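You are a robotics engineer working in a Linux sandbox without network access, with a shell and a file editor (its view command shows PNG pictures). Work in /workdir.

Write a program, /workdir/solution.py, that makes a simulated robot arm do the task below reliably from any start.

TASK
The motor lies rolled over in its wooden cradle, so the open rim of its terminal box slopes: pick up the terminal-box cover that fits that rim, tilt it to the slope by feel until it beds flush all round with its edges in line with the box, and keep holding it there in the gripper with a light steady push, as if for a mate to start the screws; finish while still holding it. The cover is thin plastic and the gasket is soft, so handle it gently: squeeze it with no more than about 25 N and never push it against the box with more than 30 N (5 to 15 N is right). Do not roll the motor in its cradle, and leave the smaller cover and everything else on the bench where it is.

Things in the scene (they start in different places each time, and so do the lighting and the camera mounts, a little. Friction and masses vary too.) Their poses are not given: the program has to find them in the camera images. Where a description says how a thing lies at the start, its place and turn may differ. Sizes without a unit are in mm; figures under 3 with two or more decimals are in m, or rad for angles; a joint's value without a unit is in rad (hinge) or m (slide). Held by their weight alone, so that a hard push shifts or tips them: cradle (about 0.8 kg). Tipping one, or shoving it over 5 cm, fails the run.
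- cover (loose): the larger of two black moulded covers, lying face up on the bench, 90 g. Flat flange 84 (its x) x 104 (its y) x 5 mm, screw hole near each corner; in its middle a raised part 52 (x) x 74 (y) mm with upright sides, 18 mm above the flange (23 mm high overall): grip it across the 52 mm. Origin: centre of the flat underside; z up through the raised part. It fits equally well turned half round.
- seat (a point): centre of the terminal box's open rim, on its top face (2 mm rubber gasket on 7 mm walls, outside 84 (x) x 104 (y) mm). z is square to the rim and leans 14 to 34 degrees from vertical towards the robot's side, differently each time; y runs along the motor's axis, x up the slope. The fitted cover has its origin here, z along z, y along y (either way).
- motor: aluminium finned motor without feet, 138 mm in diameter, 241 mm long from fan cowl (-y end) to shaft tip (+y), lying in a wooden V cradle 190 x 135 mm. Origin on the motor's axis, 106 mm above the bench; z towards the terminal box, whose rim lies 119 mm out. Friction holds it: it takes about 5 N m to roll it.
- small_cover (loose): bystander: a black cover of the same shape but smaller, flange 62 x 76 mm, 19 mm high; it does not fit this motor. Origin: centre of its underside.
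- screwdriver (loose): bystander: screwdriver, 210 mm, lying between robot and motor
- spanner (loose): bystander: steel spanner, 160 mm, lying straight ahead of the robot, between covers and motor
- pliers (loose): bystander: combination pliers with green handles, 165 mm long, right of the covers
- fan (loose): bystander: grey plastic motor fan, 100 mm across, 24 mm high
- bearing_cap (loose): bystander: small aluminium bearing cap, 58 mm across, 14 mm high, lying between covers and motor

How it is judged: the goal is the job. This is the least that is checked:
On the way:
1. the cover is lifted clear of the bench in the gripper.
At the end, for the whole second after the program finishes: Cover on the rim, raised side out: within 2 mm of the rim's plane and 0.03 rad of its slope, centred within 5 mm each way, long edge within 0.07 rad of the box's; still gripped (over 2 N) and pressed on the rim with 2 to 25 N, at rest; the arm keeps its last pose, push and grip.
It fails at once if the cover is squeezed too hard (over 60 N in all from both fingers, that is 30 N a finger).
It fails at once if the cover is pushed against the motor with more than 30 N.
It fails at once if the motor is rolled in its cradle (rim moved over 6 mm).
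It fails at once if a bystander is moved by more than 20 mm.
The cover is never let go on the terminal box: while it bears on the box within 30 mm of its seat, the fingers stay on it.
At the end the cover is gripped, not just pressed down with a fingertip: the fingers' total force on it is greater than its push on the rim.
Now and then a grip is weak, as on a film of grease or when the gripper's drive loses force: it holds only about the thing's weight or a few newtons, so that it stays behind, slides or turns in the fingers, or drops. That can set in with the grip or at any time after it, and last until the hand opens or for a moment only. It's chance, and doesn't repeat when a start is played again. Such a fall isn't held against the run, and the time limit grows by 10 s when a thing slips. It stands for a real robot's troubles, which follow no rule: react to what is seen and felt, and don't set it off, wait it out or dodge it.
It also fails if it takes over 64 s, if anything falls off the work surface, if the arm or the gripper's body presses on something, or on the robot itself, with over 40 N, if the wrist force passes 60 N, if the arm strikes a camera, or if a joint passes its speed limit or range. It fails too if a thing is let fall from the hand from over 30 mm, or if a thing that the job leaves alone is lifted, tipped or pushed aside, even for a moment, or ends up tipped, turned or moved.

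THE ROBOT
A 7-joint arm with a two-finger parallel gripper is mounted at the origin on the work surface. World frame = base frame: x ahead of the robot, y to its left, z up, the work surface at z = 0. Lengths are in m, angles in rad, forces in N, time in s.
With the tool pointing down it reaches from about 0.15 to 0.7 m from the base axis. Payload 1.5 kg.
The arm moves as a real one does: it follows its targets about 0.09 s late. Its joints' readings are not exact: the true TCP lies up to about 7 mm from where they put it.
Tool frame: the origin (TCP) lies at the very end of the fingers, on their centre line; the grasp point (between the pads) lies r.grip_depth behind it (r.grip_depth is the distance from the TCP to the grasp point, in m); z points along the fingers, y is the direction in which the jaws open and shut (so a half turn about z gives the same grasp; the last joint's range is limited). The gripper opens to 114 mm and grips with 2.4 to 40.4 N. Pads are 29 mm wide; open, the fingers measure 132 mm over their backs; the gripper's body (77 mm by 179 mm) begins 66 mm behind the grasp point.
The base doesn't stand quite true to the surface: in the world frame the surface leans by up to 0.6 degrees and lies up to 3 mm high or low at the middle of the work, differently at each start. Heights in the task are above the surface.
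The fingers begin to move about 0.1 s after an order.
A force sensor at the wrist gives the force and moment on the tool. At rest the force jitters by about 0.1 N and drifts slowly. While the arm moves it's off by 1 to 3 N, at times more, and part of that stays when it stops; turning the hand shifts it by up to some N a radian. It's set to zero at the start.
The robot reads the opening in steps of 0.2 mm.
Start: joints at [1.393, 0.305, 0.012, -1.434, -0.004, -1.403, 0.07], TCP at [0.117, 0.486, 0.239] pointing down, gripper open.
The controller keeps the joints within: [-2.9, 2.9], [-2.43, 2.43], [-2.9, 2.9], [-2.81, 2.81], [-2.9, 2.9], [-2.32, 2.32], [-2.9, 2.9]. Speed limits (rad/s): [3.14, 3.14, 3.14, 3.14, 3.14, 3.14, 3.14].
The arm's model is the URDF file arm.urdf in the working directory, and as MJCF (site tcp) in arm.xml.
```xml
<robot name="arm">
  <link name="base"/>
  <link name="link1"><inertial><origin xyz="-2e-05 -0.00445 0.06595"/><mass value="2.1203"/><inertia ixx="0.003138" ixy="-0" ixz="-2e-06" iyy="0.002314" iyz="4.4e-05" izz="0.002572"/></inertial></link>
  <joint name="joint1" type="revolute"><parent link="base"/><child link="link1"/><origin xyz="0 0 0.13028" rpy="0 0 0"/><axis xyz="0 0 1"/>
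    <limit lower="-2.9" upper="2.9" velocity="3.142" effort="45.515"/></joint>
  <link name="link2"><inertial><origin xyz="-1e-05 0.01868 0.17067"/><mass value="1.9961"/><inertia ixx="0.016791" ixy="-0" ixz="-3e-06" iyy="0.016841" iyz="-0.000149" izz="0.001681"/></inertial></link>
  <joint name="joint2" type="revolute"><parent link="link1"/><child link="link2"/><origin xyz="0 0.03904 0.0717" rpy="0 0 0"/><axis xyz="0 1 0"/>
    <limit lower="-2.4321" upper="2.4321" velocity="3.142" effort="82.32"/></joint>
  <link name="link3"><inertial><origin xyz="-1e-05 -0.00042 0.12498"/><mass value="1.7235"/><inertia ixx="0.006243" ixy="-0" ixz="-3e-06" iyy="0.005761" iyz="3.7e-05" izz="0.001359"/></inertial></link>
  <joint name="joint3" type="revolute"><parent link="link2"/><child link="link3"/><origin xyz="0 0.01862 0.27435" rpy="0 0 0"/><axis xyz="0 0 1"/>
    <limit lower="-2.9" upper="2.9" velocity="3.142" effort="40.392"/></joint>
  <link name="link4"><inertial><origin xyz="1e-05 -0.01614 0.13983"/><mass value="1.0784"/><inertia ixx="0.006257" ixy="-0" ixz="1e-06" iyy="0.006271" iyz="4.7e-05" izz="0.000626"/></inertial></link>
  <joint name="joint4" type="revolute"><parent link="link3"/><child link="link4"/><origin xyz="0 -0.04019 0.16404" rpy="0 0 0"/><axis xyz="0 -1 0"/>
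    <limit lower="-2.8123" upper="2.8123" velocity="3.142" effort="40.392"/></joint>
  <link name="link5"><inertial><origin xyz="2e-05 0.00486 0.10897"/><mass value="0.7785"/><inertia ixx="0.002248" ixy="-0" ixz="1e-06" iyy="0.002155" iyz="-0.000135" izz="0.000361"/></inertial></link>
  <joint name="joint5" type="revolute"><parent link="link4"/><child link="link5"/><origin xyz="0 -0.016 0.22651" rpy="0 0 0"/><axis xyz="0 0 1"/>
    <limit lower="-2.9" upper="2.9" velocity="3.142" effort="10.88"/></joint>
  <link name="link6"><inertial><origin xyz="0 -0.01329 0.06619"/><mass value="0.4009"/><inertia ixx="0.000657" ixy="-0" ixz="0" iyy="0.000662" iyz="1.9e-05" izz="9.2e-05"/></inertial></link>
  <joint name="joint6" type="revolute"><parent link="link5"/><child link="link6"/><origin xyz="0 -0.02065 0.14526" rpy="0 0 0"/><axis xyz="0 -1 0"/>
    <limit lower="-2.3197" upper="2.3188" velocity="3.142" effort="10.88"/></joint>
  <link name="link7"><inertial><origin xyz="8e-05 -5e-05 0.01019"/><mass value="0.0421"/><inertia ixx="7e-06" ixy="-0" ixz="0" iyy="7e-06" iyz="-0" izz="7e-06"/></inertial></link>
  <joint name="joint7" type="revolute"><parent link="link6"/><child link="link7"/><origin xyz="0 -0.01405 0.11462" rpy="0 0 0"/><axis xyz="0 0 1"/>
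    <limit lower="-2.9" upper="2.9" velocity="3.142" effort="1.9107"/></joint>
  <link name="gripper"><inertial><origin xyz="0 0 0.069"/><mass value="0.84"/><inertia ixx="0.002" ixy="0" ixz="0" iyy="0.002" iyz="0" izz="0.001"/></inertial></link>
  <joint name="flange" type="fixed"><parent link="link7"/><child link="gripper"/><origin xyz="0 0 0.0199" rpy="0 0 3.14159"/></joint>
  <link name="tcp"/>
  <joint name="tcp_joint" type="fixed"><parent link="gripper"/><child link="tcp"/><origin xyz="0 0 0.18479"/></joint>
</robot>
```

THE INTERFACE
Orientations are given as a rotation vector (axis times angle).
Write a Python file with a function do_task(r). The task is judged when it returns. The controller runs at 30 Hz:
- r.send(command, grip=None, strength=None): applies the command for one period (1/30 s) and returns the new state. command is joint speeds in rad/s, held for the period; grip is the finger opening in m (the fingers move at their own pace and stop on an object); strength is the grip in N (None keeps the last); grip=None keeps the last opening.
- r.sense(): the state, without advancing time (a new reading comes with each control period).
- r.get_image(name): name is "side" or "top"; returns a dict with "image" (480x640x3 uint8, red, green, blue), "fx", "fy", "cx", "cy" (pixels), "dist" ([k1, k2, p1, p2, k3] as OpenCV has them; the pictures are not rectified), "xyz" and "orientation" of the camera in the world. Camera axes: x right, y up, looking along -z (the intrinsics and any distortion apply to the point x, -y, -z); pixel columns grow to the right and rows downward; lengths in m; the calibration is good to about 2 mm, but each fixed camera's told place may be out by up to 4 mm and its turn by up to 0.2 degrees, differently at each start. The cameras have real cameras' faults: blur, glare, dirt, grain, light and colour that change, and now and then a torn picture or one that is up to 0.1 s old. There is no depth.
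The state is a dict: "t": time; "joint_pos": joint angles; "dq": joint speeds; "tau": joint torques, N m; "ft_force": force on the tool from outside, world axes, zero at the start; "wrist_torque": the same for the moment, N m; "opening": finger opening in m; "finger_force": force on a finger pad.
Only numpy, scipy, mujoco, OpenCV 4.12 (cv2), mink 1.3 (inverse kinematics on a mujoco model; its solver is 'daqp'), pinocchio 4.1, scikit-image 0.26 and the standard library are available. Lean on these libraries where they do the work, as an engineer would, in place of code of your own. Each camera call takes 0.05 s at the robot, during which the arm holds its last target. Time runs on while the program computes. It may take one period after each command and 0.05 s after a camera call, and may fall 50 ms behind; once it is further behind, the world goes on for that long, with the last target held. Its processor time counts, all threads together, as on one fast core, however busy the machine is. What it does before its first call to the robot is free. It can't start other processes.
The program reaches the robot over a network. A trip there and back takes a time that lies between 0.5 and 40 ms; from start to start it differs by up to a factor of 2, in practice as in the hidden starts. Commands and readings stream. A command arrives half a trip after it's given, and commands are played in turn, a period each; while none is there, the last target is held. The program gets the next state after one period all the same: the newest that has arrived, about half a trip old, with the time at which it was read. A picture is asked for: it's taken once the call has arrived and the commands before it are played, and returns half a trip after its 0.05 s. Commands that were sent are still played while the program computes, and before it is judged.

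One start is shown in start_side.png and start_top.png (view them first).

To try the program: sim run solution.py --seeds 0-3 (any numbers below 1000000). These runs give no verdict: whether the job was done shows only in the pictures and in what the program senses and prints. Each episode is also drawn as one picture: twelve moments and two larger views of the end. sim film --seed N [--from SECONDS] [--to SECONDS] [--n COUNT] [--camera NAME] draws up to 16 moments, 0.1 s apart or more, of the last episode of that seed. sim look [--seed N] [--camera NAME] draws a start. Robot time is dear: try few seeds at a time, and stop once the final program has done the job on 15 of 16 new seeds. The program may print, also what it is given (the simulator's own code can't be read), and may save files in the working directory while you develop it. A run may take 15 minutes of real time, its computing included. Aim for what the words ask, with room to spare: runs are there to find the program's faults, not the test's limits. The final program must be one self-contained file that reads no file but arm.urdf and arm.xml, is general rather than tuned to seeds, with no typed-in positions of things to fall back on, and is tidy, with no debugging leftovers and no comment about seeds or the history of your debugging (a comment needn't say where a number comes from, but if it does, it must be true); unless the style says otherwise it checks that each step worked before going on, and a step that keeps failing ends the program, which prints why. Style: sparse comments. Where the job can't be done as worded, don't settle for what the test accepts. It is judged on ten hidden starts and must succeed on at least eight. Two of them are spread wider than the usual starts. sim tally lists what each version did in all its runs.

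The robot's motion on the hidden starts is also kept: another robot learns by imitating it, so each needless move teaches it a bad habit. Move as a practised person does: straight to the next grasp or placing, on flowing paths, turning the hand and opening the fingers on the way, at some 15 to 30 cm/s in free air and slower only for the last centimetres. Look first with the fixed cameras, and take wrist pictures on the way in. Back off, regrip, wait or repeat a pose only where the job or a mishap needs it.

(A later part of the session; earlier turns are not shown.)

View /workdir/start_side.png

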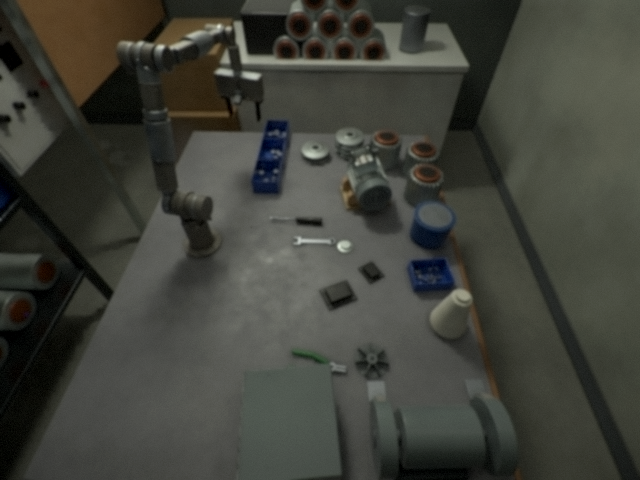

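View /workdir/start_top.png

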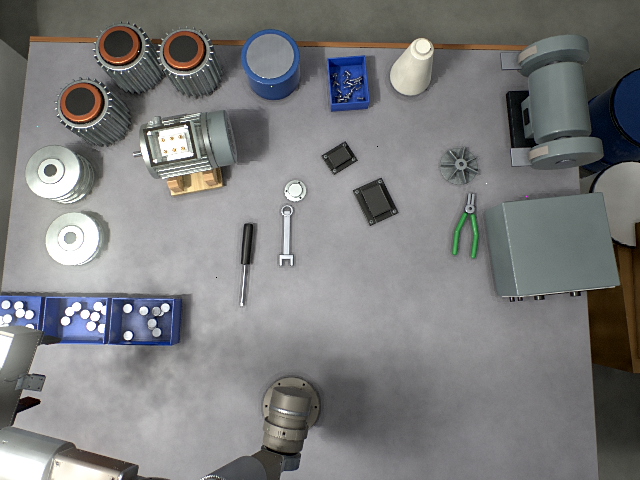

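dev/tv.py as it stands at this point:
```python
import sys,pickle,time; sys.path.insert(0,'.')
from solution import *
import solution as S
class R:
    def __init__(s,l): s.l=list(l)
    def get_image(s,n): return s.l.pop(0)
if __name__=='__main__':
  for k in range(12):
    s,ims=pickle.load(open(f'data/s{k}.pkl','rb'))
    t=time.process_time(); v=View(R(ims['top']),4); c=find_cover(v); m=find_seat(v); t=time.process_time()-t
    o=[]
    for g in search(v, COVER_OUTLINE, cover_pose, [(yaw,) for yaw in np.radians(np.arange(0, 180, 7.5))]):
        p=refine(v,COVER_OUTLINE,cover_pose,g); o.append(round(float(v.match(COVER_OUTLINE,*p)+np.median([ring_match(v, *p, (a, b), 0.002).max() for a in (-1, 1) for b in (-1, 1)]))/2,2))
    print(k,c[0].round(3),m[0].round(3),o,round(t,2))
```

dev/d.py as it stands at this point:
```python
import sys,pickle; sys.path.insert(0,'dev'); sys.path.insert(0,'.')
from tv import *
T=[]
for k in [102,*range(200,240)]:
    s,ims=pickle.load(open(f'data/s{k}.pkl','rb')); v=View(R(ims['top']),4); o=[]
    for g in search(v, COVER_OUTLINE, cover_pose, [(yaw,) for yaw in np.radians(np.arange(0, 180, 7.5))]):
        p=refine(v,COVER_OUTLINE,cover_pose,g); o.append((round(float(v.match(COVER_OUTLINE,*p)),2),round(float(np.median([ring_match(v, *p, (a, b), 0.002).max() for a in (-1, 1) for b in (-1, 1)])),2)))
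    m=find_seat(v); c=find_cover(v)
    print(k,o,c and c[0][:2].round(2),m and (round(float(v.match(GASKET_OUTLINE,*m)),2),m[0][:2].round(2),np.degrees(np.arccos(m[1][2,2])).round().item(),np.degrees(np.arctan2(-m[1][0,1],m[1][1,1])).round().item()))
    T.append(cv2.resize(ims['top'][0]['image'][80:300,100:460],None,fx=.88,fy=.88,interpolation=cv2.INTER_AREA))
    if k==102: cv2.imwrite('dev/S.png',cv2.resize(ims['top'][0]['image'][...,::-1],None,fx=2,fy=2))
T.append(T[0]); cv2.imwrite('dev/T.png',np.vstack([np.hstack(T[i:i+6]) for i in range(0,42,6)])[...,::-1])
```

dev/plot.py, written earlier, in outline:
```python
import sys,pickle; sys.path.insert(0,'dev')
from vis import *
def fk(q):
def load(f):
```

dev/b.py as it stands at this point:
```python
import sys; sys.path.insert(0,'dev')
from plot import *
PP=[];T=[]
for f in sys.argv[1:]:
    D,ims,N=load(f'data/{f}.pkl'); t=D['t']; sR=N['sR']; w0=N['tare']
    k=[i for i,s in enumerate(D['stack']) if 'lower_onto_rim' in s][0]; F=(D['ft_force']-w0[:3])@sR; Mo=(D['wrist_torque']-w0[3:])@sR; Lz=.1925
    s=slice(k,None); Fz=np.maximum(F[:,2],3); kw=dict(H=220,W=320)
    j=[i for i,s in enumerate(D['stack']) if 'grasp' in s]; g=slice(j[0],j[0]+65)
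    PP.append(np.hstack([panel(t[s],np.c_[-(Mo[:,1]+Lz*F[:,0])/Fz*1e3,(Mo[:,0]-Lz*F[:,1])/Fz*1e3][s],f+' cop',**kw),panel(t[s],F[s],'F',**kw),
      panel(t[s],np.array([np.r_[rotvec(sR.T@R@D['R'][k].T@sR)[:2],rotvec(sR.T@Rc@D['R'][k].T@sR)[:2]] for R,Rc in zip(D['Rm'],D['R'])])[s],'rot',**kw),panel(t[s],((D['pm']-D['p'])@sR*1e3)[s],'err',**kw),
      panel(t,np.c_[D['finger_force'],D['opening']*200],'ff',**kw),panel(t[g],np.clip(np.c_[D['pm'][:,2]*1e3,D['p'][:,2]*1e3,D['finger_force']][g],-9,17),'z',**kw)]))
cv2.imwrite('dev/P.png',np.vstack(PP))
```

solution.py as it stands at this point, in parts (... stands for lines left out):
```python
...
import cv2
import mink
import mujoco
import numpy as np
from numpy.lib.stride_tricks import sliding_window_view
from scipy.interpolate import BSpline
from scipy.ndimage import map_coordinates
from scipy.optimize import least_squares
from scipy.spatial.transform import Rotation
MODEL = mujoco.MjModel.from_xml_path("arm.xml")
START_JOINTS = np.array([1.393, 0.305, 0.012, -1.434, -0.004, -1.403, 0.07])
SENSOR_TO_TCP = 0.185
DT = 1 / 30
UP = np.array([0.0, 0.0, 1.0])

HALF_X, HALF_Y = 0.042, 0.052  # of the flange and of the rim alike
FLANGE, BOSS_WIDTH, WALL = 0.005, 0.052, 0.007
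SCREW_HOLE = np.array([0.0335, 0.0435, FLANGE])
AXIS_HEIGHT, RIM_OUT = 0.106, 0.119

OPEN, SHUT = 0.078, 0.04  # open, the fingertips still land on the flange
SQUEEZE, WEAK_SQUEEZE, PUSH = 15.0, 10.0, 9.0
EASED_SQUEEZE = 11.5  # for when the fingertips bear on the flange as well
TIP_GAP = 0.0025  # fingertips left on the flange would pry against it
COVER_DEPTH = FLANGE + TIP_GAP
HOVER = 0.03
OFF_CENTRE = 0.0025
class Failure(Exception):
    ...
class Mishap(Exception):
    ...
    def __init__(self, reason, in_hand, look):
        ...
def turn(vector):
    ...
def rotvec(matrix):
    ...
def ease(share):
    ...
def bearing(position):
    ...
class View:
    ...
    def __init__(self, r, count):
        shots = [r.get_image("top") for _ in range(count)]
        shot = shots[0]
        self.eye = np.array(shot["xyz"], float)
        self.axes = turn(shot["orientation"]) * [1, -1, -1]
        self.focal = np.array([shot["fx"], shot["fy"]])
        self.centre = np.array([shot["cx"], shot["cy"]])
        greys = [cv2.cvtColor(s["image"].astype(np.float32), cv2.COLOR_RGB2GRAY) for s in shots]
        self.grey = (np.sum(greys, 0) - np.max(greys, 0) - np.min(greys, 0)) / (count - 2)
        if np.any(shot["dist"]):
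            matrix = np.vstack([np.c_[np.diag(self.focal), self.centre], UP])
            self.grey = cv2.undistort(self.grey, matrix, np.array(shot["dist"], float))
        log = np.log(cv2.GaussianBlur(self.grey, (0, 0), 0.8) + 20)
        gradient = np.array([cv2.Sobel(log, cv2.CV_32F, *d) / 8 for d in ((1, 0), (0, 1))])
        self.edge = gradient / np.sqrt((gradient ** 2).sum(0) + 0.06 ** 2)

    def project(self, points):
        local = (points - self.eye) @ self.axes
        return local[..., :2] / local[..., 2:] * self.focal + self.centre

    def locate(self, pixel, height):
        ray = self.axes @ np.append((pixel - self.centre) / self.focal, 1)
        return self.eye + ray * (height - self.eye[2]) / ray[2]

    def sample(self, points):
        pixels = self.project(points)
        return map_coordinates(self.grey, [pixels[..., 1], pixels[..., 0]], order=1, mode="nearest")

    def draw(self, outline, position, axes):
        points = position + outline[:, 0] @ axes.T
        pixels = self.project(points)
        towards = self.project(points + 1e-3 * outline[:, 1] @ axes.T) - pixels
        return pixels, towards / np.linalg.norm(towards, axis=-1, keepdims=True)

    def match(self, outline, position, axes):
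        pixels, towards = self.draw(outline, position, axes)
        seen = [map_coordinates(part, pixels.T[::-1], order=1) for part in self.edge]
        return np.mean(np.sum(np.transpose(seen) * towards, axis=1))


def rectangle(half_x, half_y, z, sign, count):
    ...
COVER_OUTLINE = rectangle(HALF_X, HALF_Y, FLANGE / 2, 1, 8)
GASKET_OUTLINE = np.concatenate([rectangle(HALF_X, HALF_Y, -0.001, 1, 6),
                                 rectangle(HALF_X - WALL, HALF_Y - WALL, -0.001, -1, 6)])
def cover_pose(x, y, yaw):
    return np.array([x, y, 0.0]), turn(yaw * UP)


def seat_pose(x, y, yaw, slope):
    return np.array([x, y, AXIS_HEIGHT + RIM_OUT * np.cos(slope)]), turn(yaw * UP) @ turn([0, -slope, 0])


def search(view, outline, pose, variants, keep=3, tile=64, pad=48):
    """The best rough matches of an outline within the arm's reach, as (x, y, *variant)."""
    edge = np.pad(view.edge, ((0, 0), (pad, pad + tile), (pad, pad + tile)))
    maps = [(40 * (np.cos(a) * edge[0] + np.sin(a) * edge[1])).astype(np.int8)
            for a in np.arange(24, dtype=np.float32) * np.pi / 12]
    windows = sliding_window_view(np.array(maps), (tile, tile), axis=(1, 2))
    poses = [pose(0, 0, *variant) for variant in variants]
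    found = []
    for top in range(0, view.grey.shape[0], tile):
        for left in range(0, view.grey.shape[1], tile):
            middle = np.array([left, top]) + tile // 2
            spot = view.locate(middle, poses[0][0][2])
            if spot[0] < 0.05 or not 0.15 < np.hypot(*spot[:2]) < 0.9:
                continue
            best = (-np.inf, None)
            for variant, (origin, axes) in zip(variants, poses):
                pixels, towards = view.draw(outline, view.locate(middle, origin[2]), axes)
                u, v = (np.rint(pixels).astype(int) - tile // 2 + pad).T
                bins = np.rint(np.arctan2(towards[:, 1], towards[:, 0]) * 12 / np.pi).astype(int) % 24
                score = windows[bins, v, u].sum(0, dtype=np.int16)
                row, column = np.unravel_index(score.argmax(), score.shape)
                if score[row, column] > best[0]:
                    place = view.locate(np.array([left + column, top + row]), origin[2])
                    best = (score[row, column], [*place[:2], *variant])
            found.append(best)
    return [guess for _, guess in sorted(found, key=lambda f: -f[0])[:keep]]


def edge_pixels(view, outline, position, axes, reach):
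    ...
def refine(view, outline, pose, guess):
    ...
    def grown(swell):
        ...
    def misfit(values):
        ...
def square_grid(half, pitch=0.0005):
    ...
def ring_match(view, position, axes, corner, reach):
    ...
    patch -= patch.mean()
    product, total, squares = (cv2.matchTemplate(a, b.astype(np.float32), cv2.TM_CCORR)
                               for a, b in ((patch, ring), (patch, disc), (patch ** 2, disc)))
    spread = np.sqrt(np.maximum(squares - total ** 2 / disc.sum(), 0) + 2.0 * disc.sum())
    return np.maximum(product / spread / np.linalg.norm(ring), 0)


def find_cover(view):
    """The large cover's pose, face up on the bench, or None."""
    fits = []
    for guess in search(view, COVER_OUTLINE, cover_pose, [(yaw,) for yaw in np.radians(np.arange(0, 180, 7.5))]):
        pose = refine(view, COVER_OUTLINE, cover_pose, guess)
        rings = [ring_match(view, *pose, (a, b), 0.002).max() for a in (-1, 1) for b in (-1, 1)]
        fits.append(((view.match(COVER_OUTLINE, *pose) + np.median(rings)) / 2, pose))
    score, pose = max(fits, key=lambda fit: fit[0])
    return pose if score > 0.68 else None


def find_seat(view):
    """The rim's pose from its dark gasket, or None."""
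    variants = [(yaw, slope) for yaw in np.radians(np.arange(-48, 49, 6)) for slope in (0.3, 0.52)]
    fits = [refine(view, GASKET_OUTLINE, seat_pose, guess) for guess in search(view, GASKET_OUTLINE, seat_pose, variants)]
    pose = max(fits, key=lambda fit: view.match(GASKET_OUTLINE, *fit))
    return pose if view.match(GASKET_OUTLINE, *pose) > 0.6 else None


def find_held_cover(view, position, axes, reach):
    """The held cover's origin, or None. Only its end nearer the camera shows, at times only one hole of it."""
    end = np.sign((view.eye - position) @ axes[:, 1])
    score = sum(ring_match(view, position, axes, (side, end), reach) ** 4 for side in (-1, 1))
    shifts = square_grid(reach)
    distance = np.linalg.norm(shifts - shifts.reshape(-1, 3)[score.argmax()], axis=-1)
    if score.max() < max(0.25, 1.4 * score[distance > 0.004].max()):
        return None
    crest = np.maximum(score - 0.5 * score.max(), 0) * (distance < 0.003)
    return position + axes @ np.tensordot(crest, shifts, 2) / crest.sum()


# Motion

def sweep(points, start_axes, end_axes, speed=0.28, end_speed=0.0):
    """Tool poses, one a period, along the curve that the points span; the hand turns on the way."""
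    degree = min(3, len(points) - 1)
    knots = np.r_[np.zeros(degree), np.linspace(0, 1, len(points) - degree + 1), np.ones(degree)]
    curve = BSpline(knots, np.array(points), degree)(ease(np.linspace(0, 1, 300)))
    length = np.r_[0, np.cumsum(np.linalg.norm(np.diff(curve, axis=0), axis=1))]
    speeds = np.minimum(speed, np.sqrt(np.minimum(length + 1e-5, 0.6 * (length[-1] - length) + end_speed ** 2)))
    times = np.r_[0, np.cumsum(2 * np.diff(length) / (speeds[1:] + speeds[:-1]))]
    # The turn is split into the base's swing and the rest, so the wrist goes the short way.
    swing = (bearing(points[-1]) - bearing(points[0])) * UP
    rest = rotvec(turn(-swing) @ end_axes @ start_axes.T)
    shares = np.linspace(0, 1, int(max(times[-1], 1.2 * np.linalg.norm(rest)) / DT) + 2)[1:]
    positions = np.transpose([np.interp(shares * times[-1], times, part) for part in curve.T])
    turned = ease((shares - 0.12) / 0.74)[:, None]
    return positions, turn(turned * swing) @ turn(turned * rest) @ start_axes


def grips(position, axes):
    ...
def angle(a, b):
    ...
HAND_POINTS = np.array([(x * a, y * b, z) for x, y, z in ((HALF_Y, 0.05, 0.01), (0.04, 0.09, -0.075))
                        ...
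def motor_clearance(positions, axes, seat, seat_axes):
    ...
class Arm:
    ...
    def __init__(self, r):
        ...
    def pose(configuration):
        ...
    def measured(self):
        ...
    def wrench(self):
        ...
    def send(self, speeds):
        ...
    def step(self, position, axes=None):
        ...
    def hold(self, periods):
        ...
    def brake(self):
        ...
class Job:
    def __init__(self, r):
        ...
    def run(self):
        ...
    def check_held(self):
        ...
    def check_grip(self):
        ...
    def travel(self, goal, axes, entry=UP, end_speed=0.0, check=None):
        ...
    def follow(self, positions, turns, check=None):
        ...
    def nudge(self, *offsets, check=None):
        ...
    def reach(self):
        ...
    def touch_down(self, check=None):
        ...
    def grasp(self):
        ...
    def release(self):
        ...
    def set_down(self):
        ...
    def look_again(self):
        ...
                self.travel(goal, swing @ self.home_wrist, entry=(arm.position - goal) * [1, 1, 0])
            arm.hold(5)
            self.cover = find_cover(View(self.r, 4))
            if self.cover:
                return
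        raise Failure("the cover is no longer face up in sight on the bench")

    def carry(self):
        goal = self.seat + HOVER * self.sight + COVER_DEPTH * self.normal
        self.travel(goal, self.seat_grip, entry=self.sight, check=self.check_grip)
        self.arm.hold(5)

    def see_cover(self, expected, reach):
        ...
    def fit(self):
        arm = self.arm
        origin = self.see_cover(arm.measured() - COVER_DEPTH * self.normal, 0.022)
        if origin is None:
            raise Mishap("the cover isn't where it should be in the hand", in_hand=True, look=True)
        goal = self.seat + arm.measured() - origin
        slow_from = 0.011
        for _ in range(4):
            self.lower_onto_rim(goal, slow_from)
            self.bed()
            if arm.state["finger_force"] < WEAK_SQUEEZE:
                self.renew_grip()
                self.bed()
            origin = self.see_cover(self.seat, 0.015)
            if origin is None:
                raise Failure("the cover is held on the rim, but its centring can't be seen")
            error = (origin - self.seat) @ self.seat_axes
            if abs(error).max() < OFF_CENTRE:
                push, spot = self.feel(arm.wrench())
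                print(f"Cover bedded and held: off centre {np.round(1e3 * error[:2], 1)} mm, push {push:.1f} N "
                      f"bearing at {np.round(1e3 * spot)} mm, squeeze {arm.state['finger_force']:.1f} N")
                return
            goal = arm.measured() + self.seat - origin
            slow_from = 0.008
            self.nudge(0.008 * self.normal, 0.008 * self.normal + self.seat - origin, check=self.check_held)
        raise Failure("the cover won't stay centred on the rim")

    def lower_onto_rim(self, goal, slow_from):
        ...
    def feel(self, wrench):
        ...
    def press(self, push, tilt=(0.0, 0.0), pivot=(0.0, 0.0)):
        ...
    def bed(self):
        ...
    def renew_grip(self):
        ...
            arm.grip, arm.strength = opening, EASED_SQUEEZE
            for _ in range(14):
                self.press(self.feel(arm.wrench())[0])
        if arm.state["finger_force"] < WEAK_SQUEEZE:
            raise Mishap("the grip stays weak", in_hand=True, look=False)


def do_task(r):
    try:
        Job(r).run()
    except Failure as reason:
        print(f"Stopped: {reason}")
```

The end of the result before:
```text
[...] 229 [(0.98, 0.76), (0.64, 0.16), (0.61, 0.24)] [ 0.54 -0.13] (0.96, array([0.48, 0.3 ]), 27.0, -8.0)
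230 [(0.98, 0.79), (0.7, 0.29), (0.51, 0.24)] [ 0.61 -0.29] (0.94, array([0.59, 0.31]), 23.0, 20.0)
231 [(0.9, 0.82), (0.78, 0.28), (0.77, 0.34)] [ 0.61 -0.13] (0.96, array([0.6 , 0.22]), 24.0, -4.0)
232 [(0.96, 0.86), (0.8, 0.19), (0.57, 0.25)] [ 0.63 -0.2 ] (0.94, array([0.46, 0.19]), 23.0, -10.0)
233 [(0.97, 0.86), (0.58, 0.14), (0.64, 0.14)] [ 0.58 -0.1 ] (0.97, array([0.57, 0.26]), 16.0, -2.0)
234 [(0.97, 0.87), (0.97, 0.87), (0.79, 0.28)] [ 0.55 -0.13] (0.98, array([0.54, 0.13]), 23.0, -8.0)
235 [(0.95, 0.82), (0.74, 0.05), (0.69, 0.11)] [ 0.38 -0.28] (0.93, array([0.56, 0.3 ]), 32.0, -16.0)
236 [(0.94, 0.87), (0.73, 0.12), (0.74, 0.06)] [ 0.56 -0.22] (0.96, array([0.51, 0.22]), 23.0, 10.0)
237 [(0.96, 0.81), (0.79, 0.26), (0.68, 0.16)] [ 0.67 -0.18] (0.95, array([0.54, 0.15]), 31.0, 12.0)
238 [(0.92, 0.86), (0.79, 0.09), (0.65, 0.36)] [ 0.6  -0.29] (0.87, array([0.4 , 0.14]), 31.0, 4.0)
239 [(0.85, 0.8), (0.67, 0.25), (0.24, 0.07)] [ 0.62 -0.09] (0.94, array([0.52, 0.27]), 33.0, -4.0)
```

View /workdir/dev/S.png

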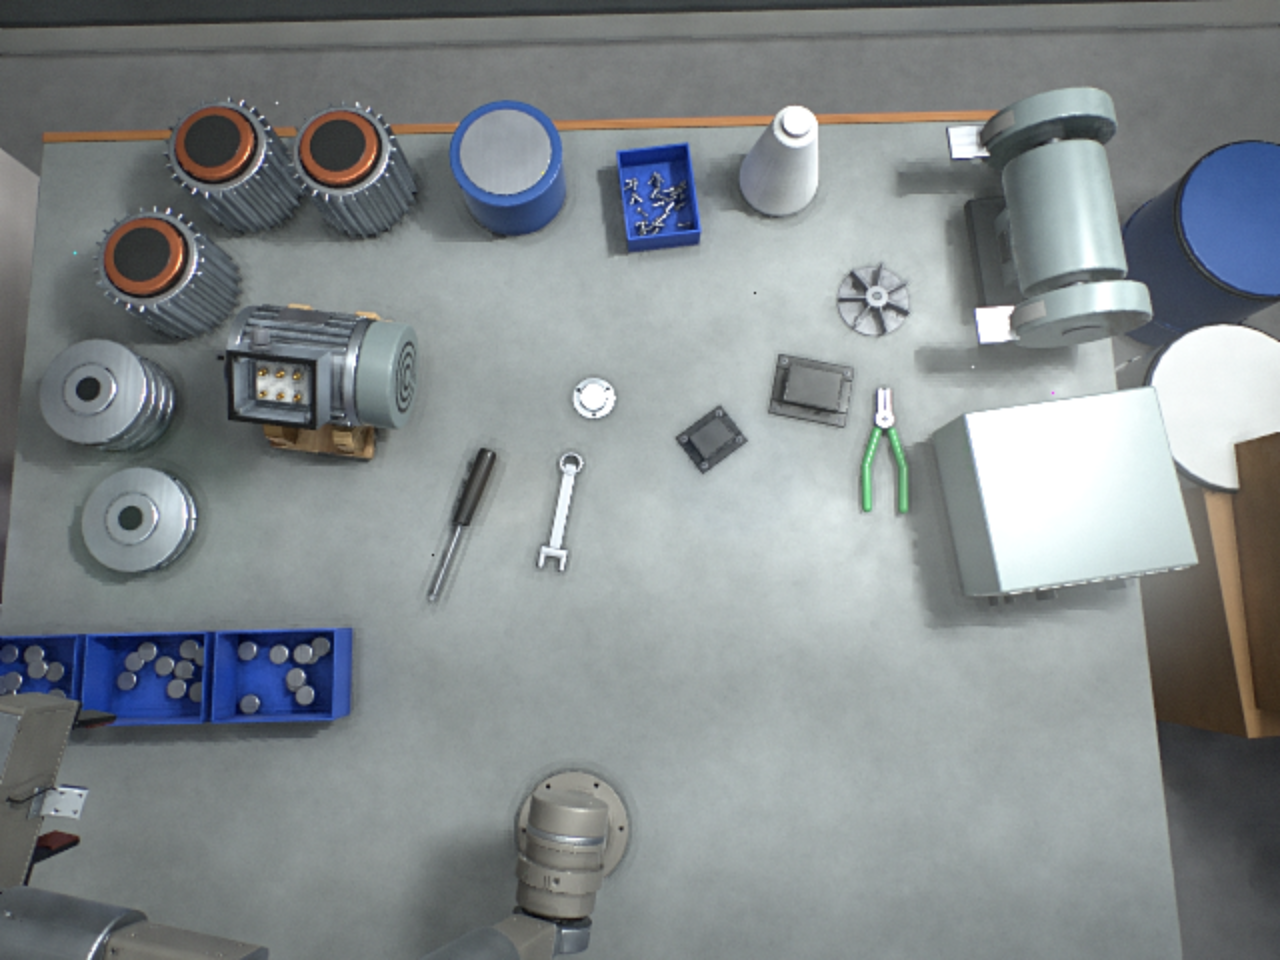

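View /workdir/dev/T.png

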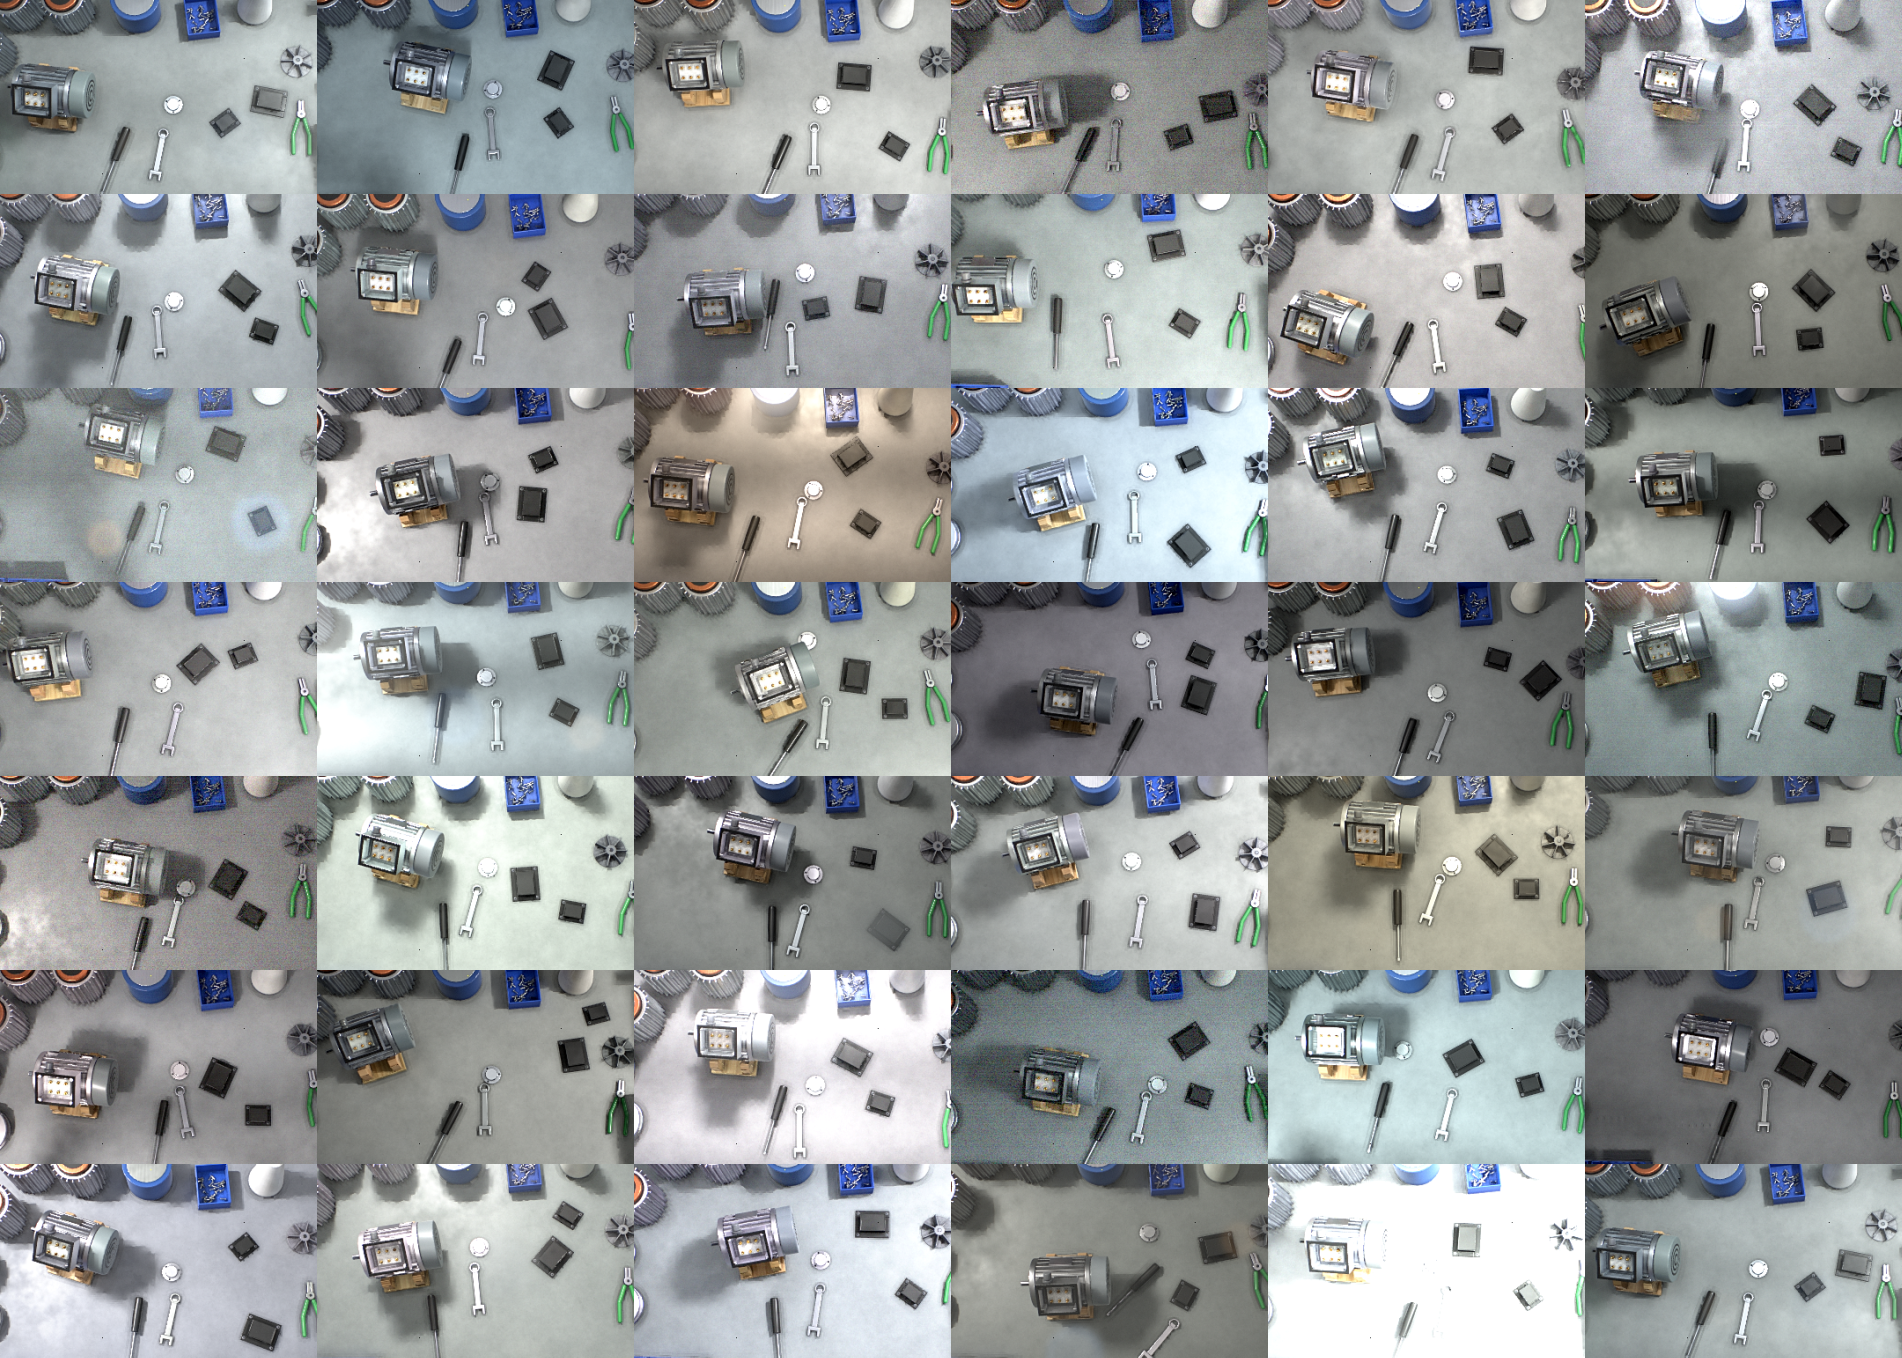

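```bash
cd /workdir; cat > dev/e.py <<'E'
import sys,pickle; sys.path.insert(0,'dev'); sys.path.insert(0,'.')
from tv import *
T=[]
for k,(u,v) in {102:(405,195),213:(342,158),225:(388,255),209:(355,180),227:(0,0),239:(0,0),231:(0,0),211:(0,0)}.items():
    s,ims=pickle.load(open(f'data/s{k}.pkl','rb')); V=View(R(ims['top']),4)
    if u==0: u,v=V.project(find_cover(V)[0]).astype(int)
    T.append(cv2.resize(np.mean([i['image'] for i in ims['top']],0).astype(np.uint8)[v-38:v+38,u-38:u+38],None,fx=6,fy=6,interpolation=cv2.INTER_CUBIC))
cv2.imwrite('dev/T.png',np.vstack([np.hstack(T[:4]),np.hstack(T[4:])])[...,::-1])
E
python dev/e.py
```

View /workdir/dev/T.png

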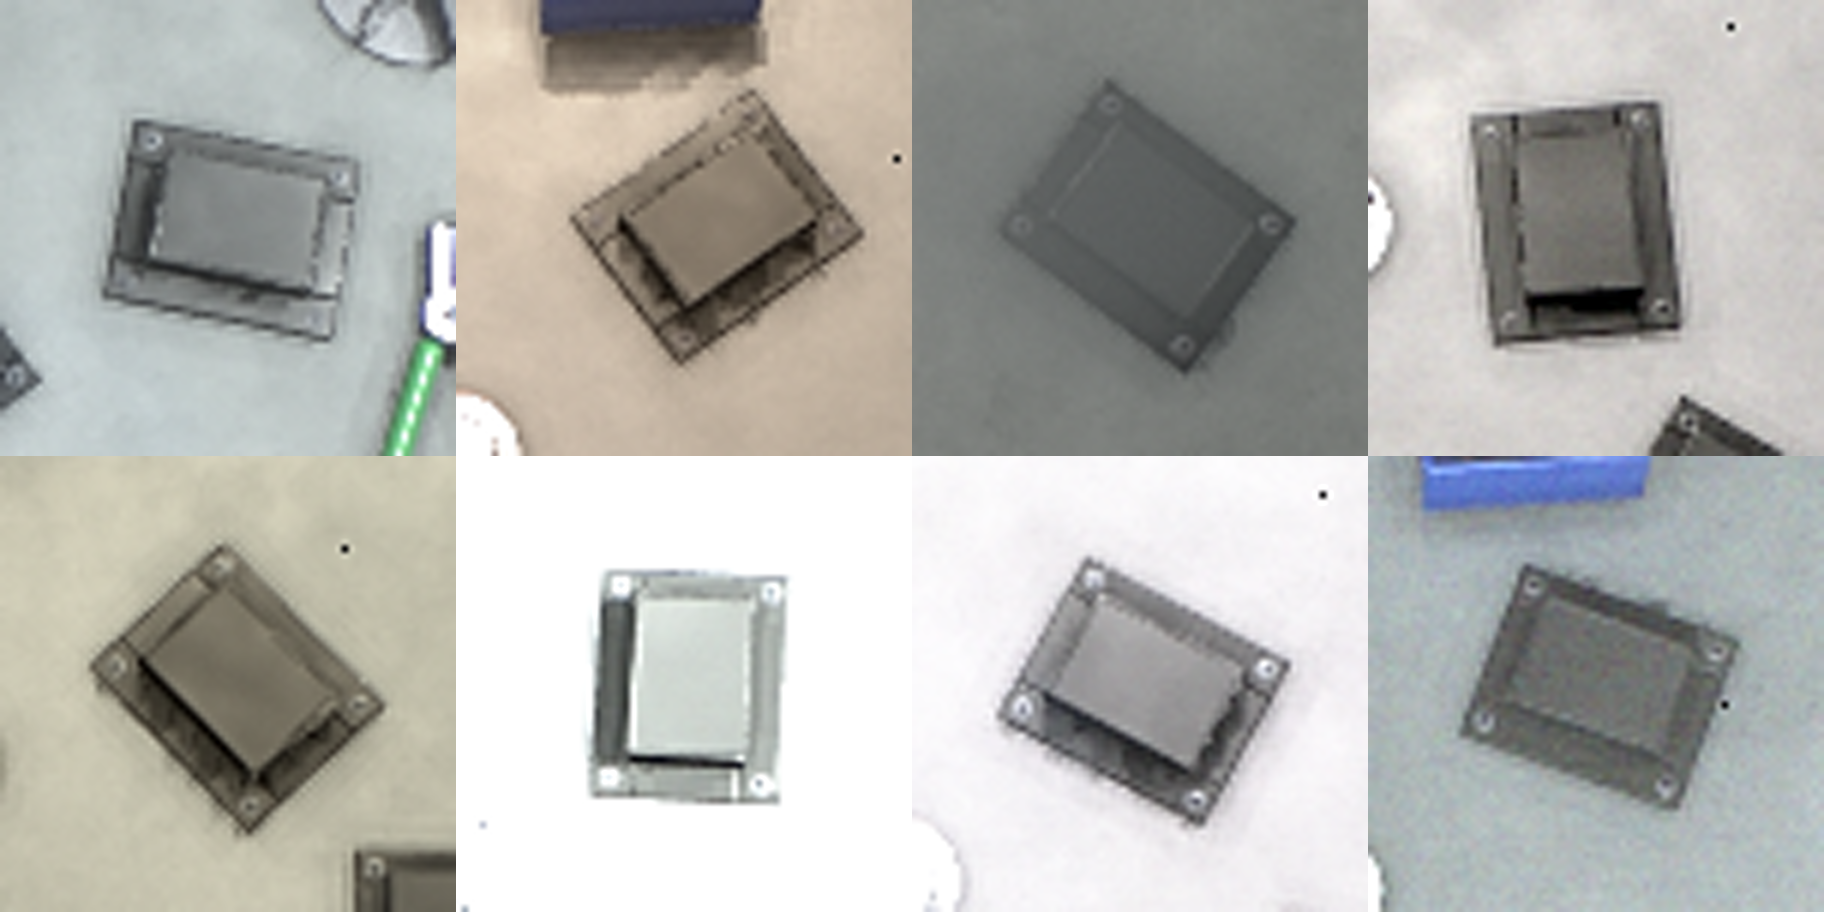

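```bash
cd /workdir; python - <<'E'
s=open('solution.py').read()
s=s.replace("(gradient ** 2).sum(0) + 0.06 ** 2)","(gradient ** 2).sum(0) + 0.025 ** 2)")
s=s.replace('''    def sample(self, points):
        pixels = self.project(points)
        return map_coordinates(self.grey, [''','''    def sample(self, points, picture=None):
        pixels = self.project(points)
        return map_coordinates(self.grey if picture is None else picture, [''')
open('solution.py','w').write(s)
E
cat > dev/d.py <<'E'
import sys,pickle; sys.path.insert(0,'dev'); sys.path.insert(0,'.')
from tv import *
np.set_printoptions(suppress=True,linewidth=200,precision=2)
TR=[];FA=[]
for k in [*range(12),102,*range(200,240)]:
    s,ims=pickle.load(open(f'data/s{k}.pkl','rb')); v=View(R(ims['top']),4); o=[]; mag=np.hypot(*v.edge)
    for rank,g in enumerate(search(v, COVER_OUTLINE, cover_pose, [(yaw,) for yaw in np.radians(np.arange(0, 180, 7.5))],keep=10)):
        p=refine(v,COVER_OUTLINE,cover_pose,g)
        rings=np.sort([ring_match(v, *p, (a, b), 0.002).max() for a in (-1, 1) for b in (-1, 1)])
        top=square_grid(.016,.004)*[1,1.6,0]+[0,0,.023]
        o.append([v.match(COVER_OUTLINE,*p),rings.mean(),v.sample(p[0]+top@p[1].T,mag).mean(),np.median(v.sample(p[0]+rectangle(HALF_X+.012,HALF_Y+.012,0,1,8)[:,0]@p[1].T,mag)),rank,k,*p[0][:2]])
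    o=np.array(o); sc=o[:,0]+.5*o[:,1]-.5*o[:,2]-.25*o[:,3]; i=sc.argmax(); o=np.c_[sc,o]; TR.append(o[i]); f=o[np.linalg.norm(o[:,-2:]-o[i,-2:],axis=1)>.03]; FA.append(f[f[:,0].argmax()])
    m=find_seat(v); al=sorted([round(float(v.match(GASKET_OUTLINE,*refine(v,GASKET_OUTLINE,seat_pose,g))),2) for g in search(v,GASKET_OUTLINE,seat_pose,[(yaw, slope) for yaw in np.radians(np.arange(-48, 49, 6)) for slope in (0.3, 0.52)])])
    if al[-1]<.9 or .6<al[-2]<al[-1]-.02: print(k,al)
TR=np.array(TR);FA=np.array(FA); print(TR[TR[:,0].argsort()][:10]); print(TR[:,5].max()); print(FA[FA[:,0].argsort()][-10:])
E
python dev/d.py
cat > dev/g.py <<'E'
import sys,pickle; sys.path.insert(0,'dev'); sys.path.insert(0,'.')
from tv import *
from plot import load
def rm(view, position, axes, corner, reach, rad, lin, sig, floor):
    g=square_grid(0.007); radius = np.linalg.norm(g, axis=-1); disc = radius < rad
    ring = np.exp(-0.5 * ((radius - 0.003) / sig) ** 2); ring = (ring - ring[disc].mean()) * disc
    patch = view.sample(position + (square_grid(reach + 0.007) + SCREW_HOLE * [*corner, 1]) @ axes.T); patch -= patch.mean()
    c=lambda a,b: cv2.matchTemplate(a, (b/np.linalg.norm(b)).astype(np.float32), cv2.TM_CCORR)
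    var=c(patch**2,disc*1.)*np.sqrt(disc.sum())-c(patch,disc*1.)**2
    if lin: var-=c(patch,disc*g[...,0])**2+c(patch,disc*g[...,1])**2
    return np.maximum(c(patch,ring)/np.sqrt(np.maximum(var,0)+floor*disc.sum()),0)
C=[]
for f in 'p0 p1 q2 q3 q6 q8 q9 q11 a6 a9 a20 a21 f30 f31 f32 f33 f34'.split():
    D,ims,N=load(f'data/{f}.pkl'); tops=[i for i in ims if i[1]=='top']
    for k in sorted({i[0] for i in tops}):
        if k==0: continue
        p=D['pm'][k-1]-N['sR'][:,2]*.0065
        if np.linalg.norm(p-N['sp'])<.05: C.append((f,View(R([i[2] for i in tops if i[0]==k]),3),p,N['sR']))
G=square_grid(.022)
for par in [(.0072,0,.0014,2),(.0072,1,.0014,2),(.0064,0,.0014,2),(.0064,1,.0014,1),(.0058,1,.0014,1),(.0064,1,.0012,1),(.0064,0,.0012,1),(.0058,0,.0012,1),(.0058,1,.0011,1)]:
    o=[]
    for f,v,p,A in C:
        s=sum(rm(v,p,A,(a,-1),.022,*par)**4 for a in(-1,1)); d=np.linalg.norm(G-G.reshape(-1,3)[s.argmax()],axis=-1); o.append((s.max(),s[d>.004].max()))
    o=np.array(o); print(par,np.sort(o[:,0])[:5].round(2),np.sort(o[:,1])[-4:].round(2),np.sort(o[:,0]/o[:,1])[:5].round(1),[C[i][0] for i in o[:,0].argsort()[:3]])
E
python dev/g.py
```

```text
6 [0.46, 0.66, 0.98]
9 [0.4, 0.47, 0.8]
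202 [0.27, 0.59, 0.84]
204 [0.6, 0.61, 0.98]
207 [0.52, 0.66, 0.98]
211 [0.4, 0.63, 0.96]
212 [0.65, 0.69, 0.95]
213 [0.57, 0.66, 0.98]
214 [0.58, 0.69, 0.98]
215 [0.5, 0.62, 0.98]
216 [0.69, 0.8, 0.97]
222 [0.58, 0.64, 0.96]
223 [0.51, 0.67, 0.98]
232 [0.49, 0.62, 0.96]
236 [0.62, 0.62, 0.97]
239 [0.48, 0.67, 0.97]
[[  0.85   0.82   0.62   0.35   0.41   1.   102.     0.56  -0.33]
 [  0.88   0.93   0.45   0.33   0.42   0.   213.     0.67  -0.16]
 [  0.97   0.99   0.82   0.61   0.52   0.   223.     0.55  -0.19]
 [  0.97   0.98   0.83   0.61   0.49   0.   232.     0.63  -0.2 ]
 [  0.97   0.99   0.79   0.57   0.48   0.   202.     0.56  -0.32]
 [  0.99   0.99   0.78   0.52   0.51   0.   210.     0.57  -0.21]
 [  1.01   0.99   0.86   0.58   0.47   0.     2.     0.68  -0.21]
 [  1.01   0.99   0.79   0.53   0.43   0.     6.     0.63  -0.3 ]
 [  1.02   0.97   0.74   0.4    0.49   0.   227.     0.6   -0.2 ]
 [  1.02   0.99   0.65   0.4    0.38   0.   209.     0.61  -0.15]]
1.0
[[  0.51   0.8    0.08   0.41   0.51   3.   221.     0.13  -0.8 ]
 [  0.51   0.77   0.12   0.4    0.43   4.   233.     0.15  -0.79]
 [  0.52   0.69   0.13   0.38   0.21   4.     1.     0.26  -0.79]
 [  0.52   0.76   0.06   0.39   0.31   4.   237.     0.26  -0.79]
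 [  0.53   0.74   0.07   0.25   0.48   4.   226.     0.27  -0.8 ]
 [  0.53   0.64   0.2    0.25   0.33   9.   102.     0.14  -0.8 ]
 [  0.54   0.84   0.3    0.86   0.08   2.   231.     0.88  -0.13]
 [  0.59   0.7    0.2    0.29   0.23   9.     4.     0.26  -0.8 ]
 [  0.6    0.71   0.19   0.27   0.28   2.     5.     0.14  -0.79]
 [  0.62   0.65   0.21   0.19   0.18   3.    11.     0.26  -0.8 ]]
(0.0072, 0, 0.0014, 2) [0.33 0.49 0.52 0.61 0.62] [0.22 0.23 0.23 0.3 ] [1.6 2.2 2.4 3.6 3.8] ['f33', 'f33', 'p0']
(0.0072, 1, 0.0014, 2) [0.45 0.59 0.61 0.69 0.74] [0.33 0.34 0.34 0.38] [1.3 2.  2.2 2.8 3. ] ['f33', 'p0', 'f33']
(0.0064, 0, 0.0014, 2) [0.21 0.29 0.44 0.49 0.49] [0.19 0.21 0.23 0.24] [1.1 1.3 2.4 3.  3.4] ['f33', 'f33', 'p0']
(0.0064, 1, 0.0014, 1) [0.34 0.48 0.55 0.61 0.66] [0.27 0.29 0.3  0.3 ] [1.3 1.8 2.4 2.8 3. ] ['f33', 'f33', 'p0']
(0.0058, 1, 0.0014, 1) [0.21 0.34 0.44 0.45 0.55] [0.21 0.22 0.25 0.25] [1.  1.7 2.4 2.7 3.1] ['f33', 'f33', 'p0']
(0.0064, 1, 0.0012, 1) [0.32 0.46 0.53 0.59 0.64] [0.25 0.27 0.27 0.27] [1.3 1.9 2.5 2.8 3. ] ['f33', 'f33', 'p0']
(0.0064, 0, 0.0012, 1) [0.18 0.27 0.42 0.47 0.47] [0.18 0.2  0.21 0.22] [1.  1.2 2.7 3.  3.4] ['f33', 'f33', 'p0']
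(0.0058, 0, 0.0012, 1) [0.15 0.19 0.28 0.28 0.3 ] [0.13 0.14 0.16 0.17] [1.5 2.  2.5 2.6 2.8] ['f33', 'f33', 'a21']
(0.0058, 1, 0.0011, 1) [0.19 0.32 0.42 0.42 0.52] [0.19 0.2  0.22 0.23] [1.1 1.7 2.5 2.8 3.2] ['f33', 'f33', 'p0']
```

```bash
cd /workdir; python - <<'E'
s=open('solution.py').read()
def rep(a,b,n=1):
    global s
    assert s.count(a)>=1,a
    s=s.replace(a,b)
rep('''        gradient = np.array([cv2.Sobel(log, cv2.CV_32F, *d) / 8 for d in ((1, 0), (0, 1))])
        self.edge = gradient / np.sqrt((gradient ** 2).sum(0) + 0.025 ** 2)
''','''        self.gradient = np.array([cv2.Sobel(log, cv2.CV_32F, *d) / 8 for d in ((1, 0), (0, 1))])

    def edges(self, floor):
        """Edge directions; those with less contrast than floor count for less."""
        return self.gradient / np.sqrt((self.gradient ** 2).sum(0) + floor ** 2)
''')
rep("def match(self, outline, position, axes):","def match(self, edges, outline, position, axes):")
rep("for part in self.edge]","for part in edges]")
rep("def search(view, outline, pose, variants, keep=3, tile=64, pad=48):","def search(view, edges, outline, pose, variants, keep=4, tile=64, pad=48):")
rep("edge = np.pad(view.edge, (","edge = np.pad(edges, (")
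a=s.index('def find_cover'); b=s.index('def find_held_cover')
s=s[:a]+'''def find_cover(view):
    """The large cover's pose on the bench, or None. Glare can turn it as grey as the bench, so faint edges count."""
    edges = view.edges(0.025)
    busy = np.hypot(*edges)
    plain_top = square_grid(0.016, 0.004) * [1, 1.6, 0] + BOSS_TOP * UP
    surround = rectangle(HALF_X + 0.012, HALF_Y + 0.012, 0, 1, 8)[:, 0]

    def score(pose):
        position, axes = pose
        rings = np.mean([ring_match(view, *pose, (a, b), 0.002).max() for a in (-1, 1) for b in (-1, 1)])
        clutter = (view.sample(position + plain_top @ axes.T, busy).mean()
                   + np.median(view.sample(position + surround @ axes.T, busy)) / 2)
        return view.match(edges, COVER_OUTLINE, *pose) + (rings - clutter) / 2

    guesses = search(view, edges, COVER_OUTLINE, cover_pose, [(yaw,) for yaw in np.radians(np.arange(0, 180, 7.5))])
    best = max((refine(view, COVER_OUTLINE, cover_pose, guess) for guess in guesses), key=score)
    return best if score(best) > 0.68 else None


def find_seat(view):
    """The rim's pose from its dark gasket, or None."""
    edges = view.edges(0.06)

    def score(pose):
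        return view.match(edges, GASKET_OUTLINE, *pose)

    variants = [(yaw, slope) for yaw in np.radians(np.arange(-48, 49, 6)) for slope in (0.3, 0.52)]
    guesses = search(view, edges, GASKET_OUTLINE, seat_pose, variants)
    best = max((refine(view, GASKET_OUTLINE, seat_pose, guess) for guess in guesses), key=score)
    return best if score(best) > 0.58 else None


'''+s[b:]
rep("FLANGE, BOSS_WIDTH, WALL = 0.005, 0.052, 0.007","FLANGE, BOSS_TOP, BOSS_WIDTH, WALL = 0.005, 0.023, 0.052, 0.007")
rep("def find_held_cover(view, position, axes, reach):","def find_held_cover(view, position, axes, reach=0.022):")
rep("max(0.25, 1.4 *","max(0.4, 1.7 *")
a=s.index('    def carry('); b=s.index('        slow_from = 0.011')
s=s[:a]+'''    def showing_poses(self):
        """Hovering poses that show the camera the held cover: square to the rim, then tilted against glare."""
        aside = self.sight @ self.seat_axes[:, 1]
        lean = np.copysign(max(0.15, 0.3 - abs(aside)), aside)
        tilts = [(lean, 0.2, 0), (lean, -0.2, 0)]
        # Seen from straight above, the hand would hide the screw holes.
        tilts.insert(0, (0, 0, 0) if abs(aside) > 0.14 else (lean, 0, 0))
        for tilt in tilts:
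            spin = turn(self.seat_axes @ tilt)
            height = HOVER + np.abs(tilt) @ [HALF_Y, HALF_X, 0]
            yield self.seat + height * self.sight + COVER_DEPTH * spin @ self.normal, spin @ self.seat_grip

    def carry(self):
        self.travel(*next(self.showing_poses()), entry=self.sight, check=self.check_grip)

    def sight_cover(self):
        """How far the camera sees the held cover from where the joints put it."""
        arm = self.arm
        for index, (position, axes) in enumerate(self.showing_poses()):
            if index:
                self.follow(*sweep([arm.position, position], arm.axes, axes), self.check_held)
            arm.hold(5)
            self.check_held()
            cover_axes = axes @ self.seat_grip.T @ self.seat_axes
            expected = arm.measured() - COVER_DEPTH * cover_axes[:, 2]
            origin = find_held_cover(View(self.r, 3 + 2 * index), expected, cover_axes)
            if origin is not None:
                return origin - expected
        raise Mishap("the cover isn't where it should be in the hand", in_hand=True, look=True)

    def fit(self):
        arm = self.arm
        goal = self.seat + COVER_DEPTH * self.normal - self.sight_cover()
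        if angle(arm.axes, self.seat_grip) > 0.01:
            points = [arm.position, goal + 0.024 * self.sight]
            self.follow(*sweep(points, arm.axes, self.seat_grip), self.check_held)
'''+s[b:]
a=s.index('            origin = self.see_cover(self.seat'); b=s.index('            goal = arm.measured() + self.seat - origin')
s=s[:a]+'''            origin = find_held_cover(View(self.r, 4), self.seat, self.seat_axes)
            error = None if origin is None else ((origin - self.seat) @ self.seat_axes)[:2]
            if error is None or abs(error).max() < OFF_CENTRE:
                push, spot = self.feel(arm.wrench())
                centring = "centring last seen while hovering" if error is None else f"off centre {np.round(1e3 * error, 1)} mm"
                print(f"Cover bedded and held: {centring}, push {push:.1f} N bearing at {np.round(1e3 * spot)} mm, "
                      f"squeeze {arm.state['finger_force']:.1f} N")
                return
'''+s[b:]
rep("max(times[-1], 1.2 * np.linalg.norm(rest))","max(times[-1], 1.2 * np.linalg.norm(rest), np.sqrt(2 * np.linalg.norm(rest)))")
open('solution.py','w').write(s)
l=open('dev/log.py').read()
a=l.index('_see='); b=l.index('def do_task')
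l=l[:a]+'''_fhc=find_held_cover
def find_held_cover(v,p,A,reach=0.022):
    o=_fhc(v,p,A,reach); e=np.sign((v.eye-p)@A[:,1]); print('  see',None if o is None else ((o-p)@A*1e3).round(1)[:2],[round(float(ring_match(v,p if o is None else o,A,(a,e),reach if o is None else .002).max()),2) for a in(-1,1)]); return o
'''+l[b:]
open('dev/log.py','w').write(l)
E
cat > dev/h.py <<'E'
import sys,pickle,time; sys.path.insert(0,'dev'); sys.path.insert(0,'.')
from tv import *
for k in [*range(12),102,*range(200,240)]:
    s,ims=pickle.load(open(f'data/s{k}.pkl','rb'))
    class F(R):
        q=START_JOINTS.copy()
        def sense(s): return dict(joint_pos=s.q.copy(),ft_force=np.zeros(3),wrist_torque=np.zeros(3),opening=.052,finger_force=15)
        def send(s,v,grip=None,strength=None): s.q=s.q+v*DT; return s.sense()
    j=Job(F(ims['top'])); out=[]
    def follow(P,T,check=None):
        j.arm.position,j.arm.axes=P[-1],T[-1]; out.extend([P[:,2].max(),motor_clearance(P,T,j.seat,j.seat_axes).min()])
    j.follow=follow
    try: j.reach(); j.arm.position=j.arm.position-[0,0,.012]; j.carry()
    except Failure as e: print(k,e)
    a=j.sight@j.seat_axes[:,1]
    if abs(a)<.2 or out[1]<.04 or out[2]>.31: print(k,round(a,2),np.round(out,3))
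E
python dev/h.py
```

```text
215 -0.18 [0.238 0.222 0.282 0.028]
219 the cover lies too close to the motor to be gripped
219 -0.04 []
222 -0.19 [0.238 0.206 0.275 0.027]
226 -0.18 [0.238 0.194 0.282 0.028]
234 no free way past the motor
Traceback (most recent call last):
  File "/workdir/dev/h.py", line 16, in <module>
    if abs(a)<.2 or out[1]<.04 or out[2]>.31: print(k,round(a,2),np.round(out,3))
                    ~~~^^^
IndexError: list index out of range
```

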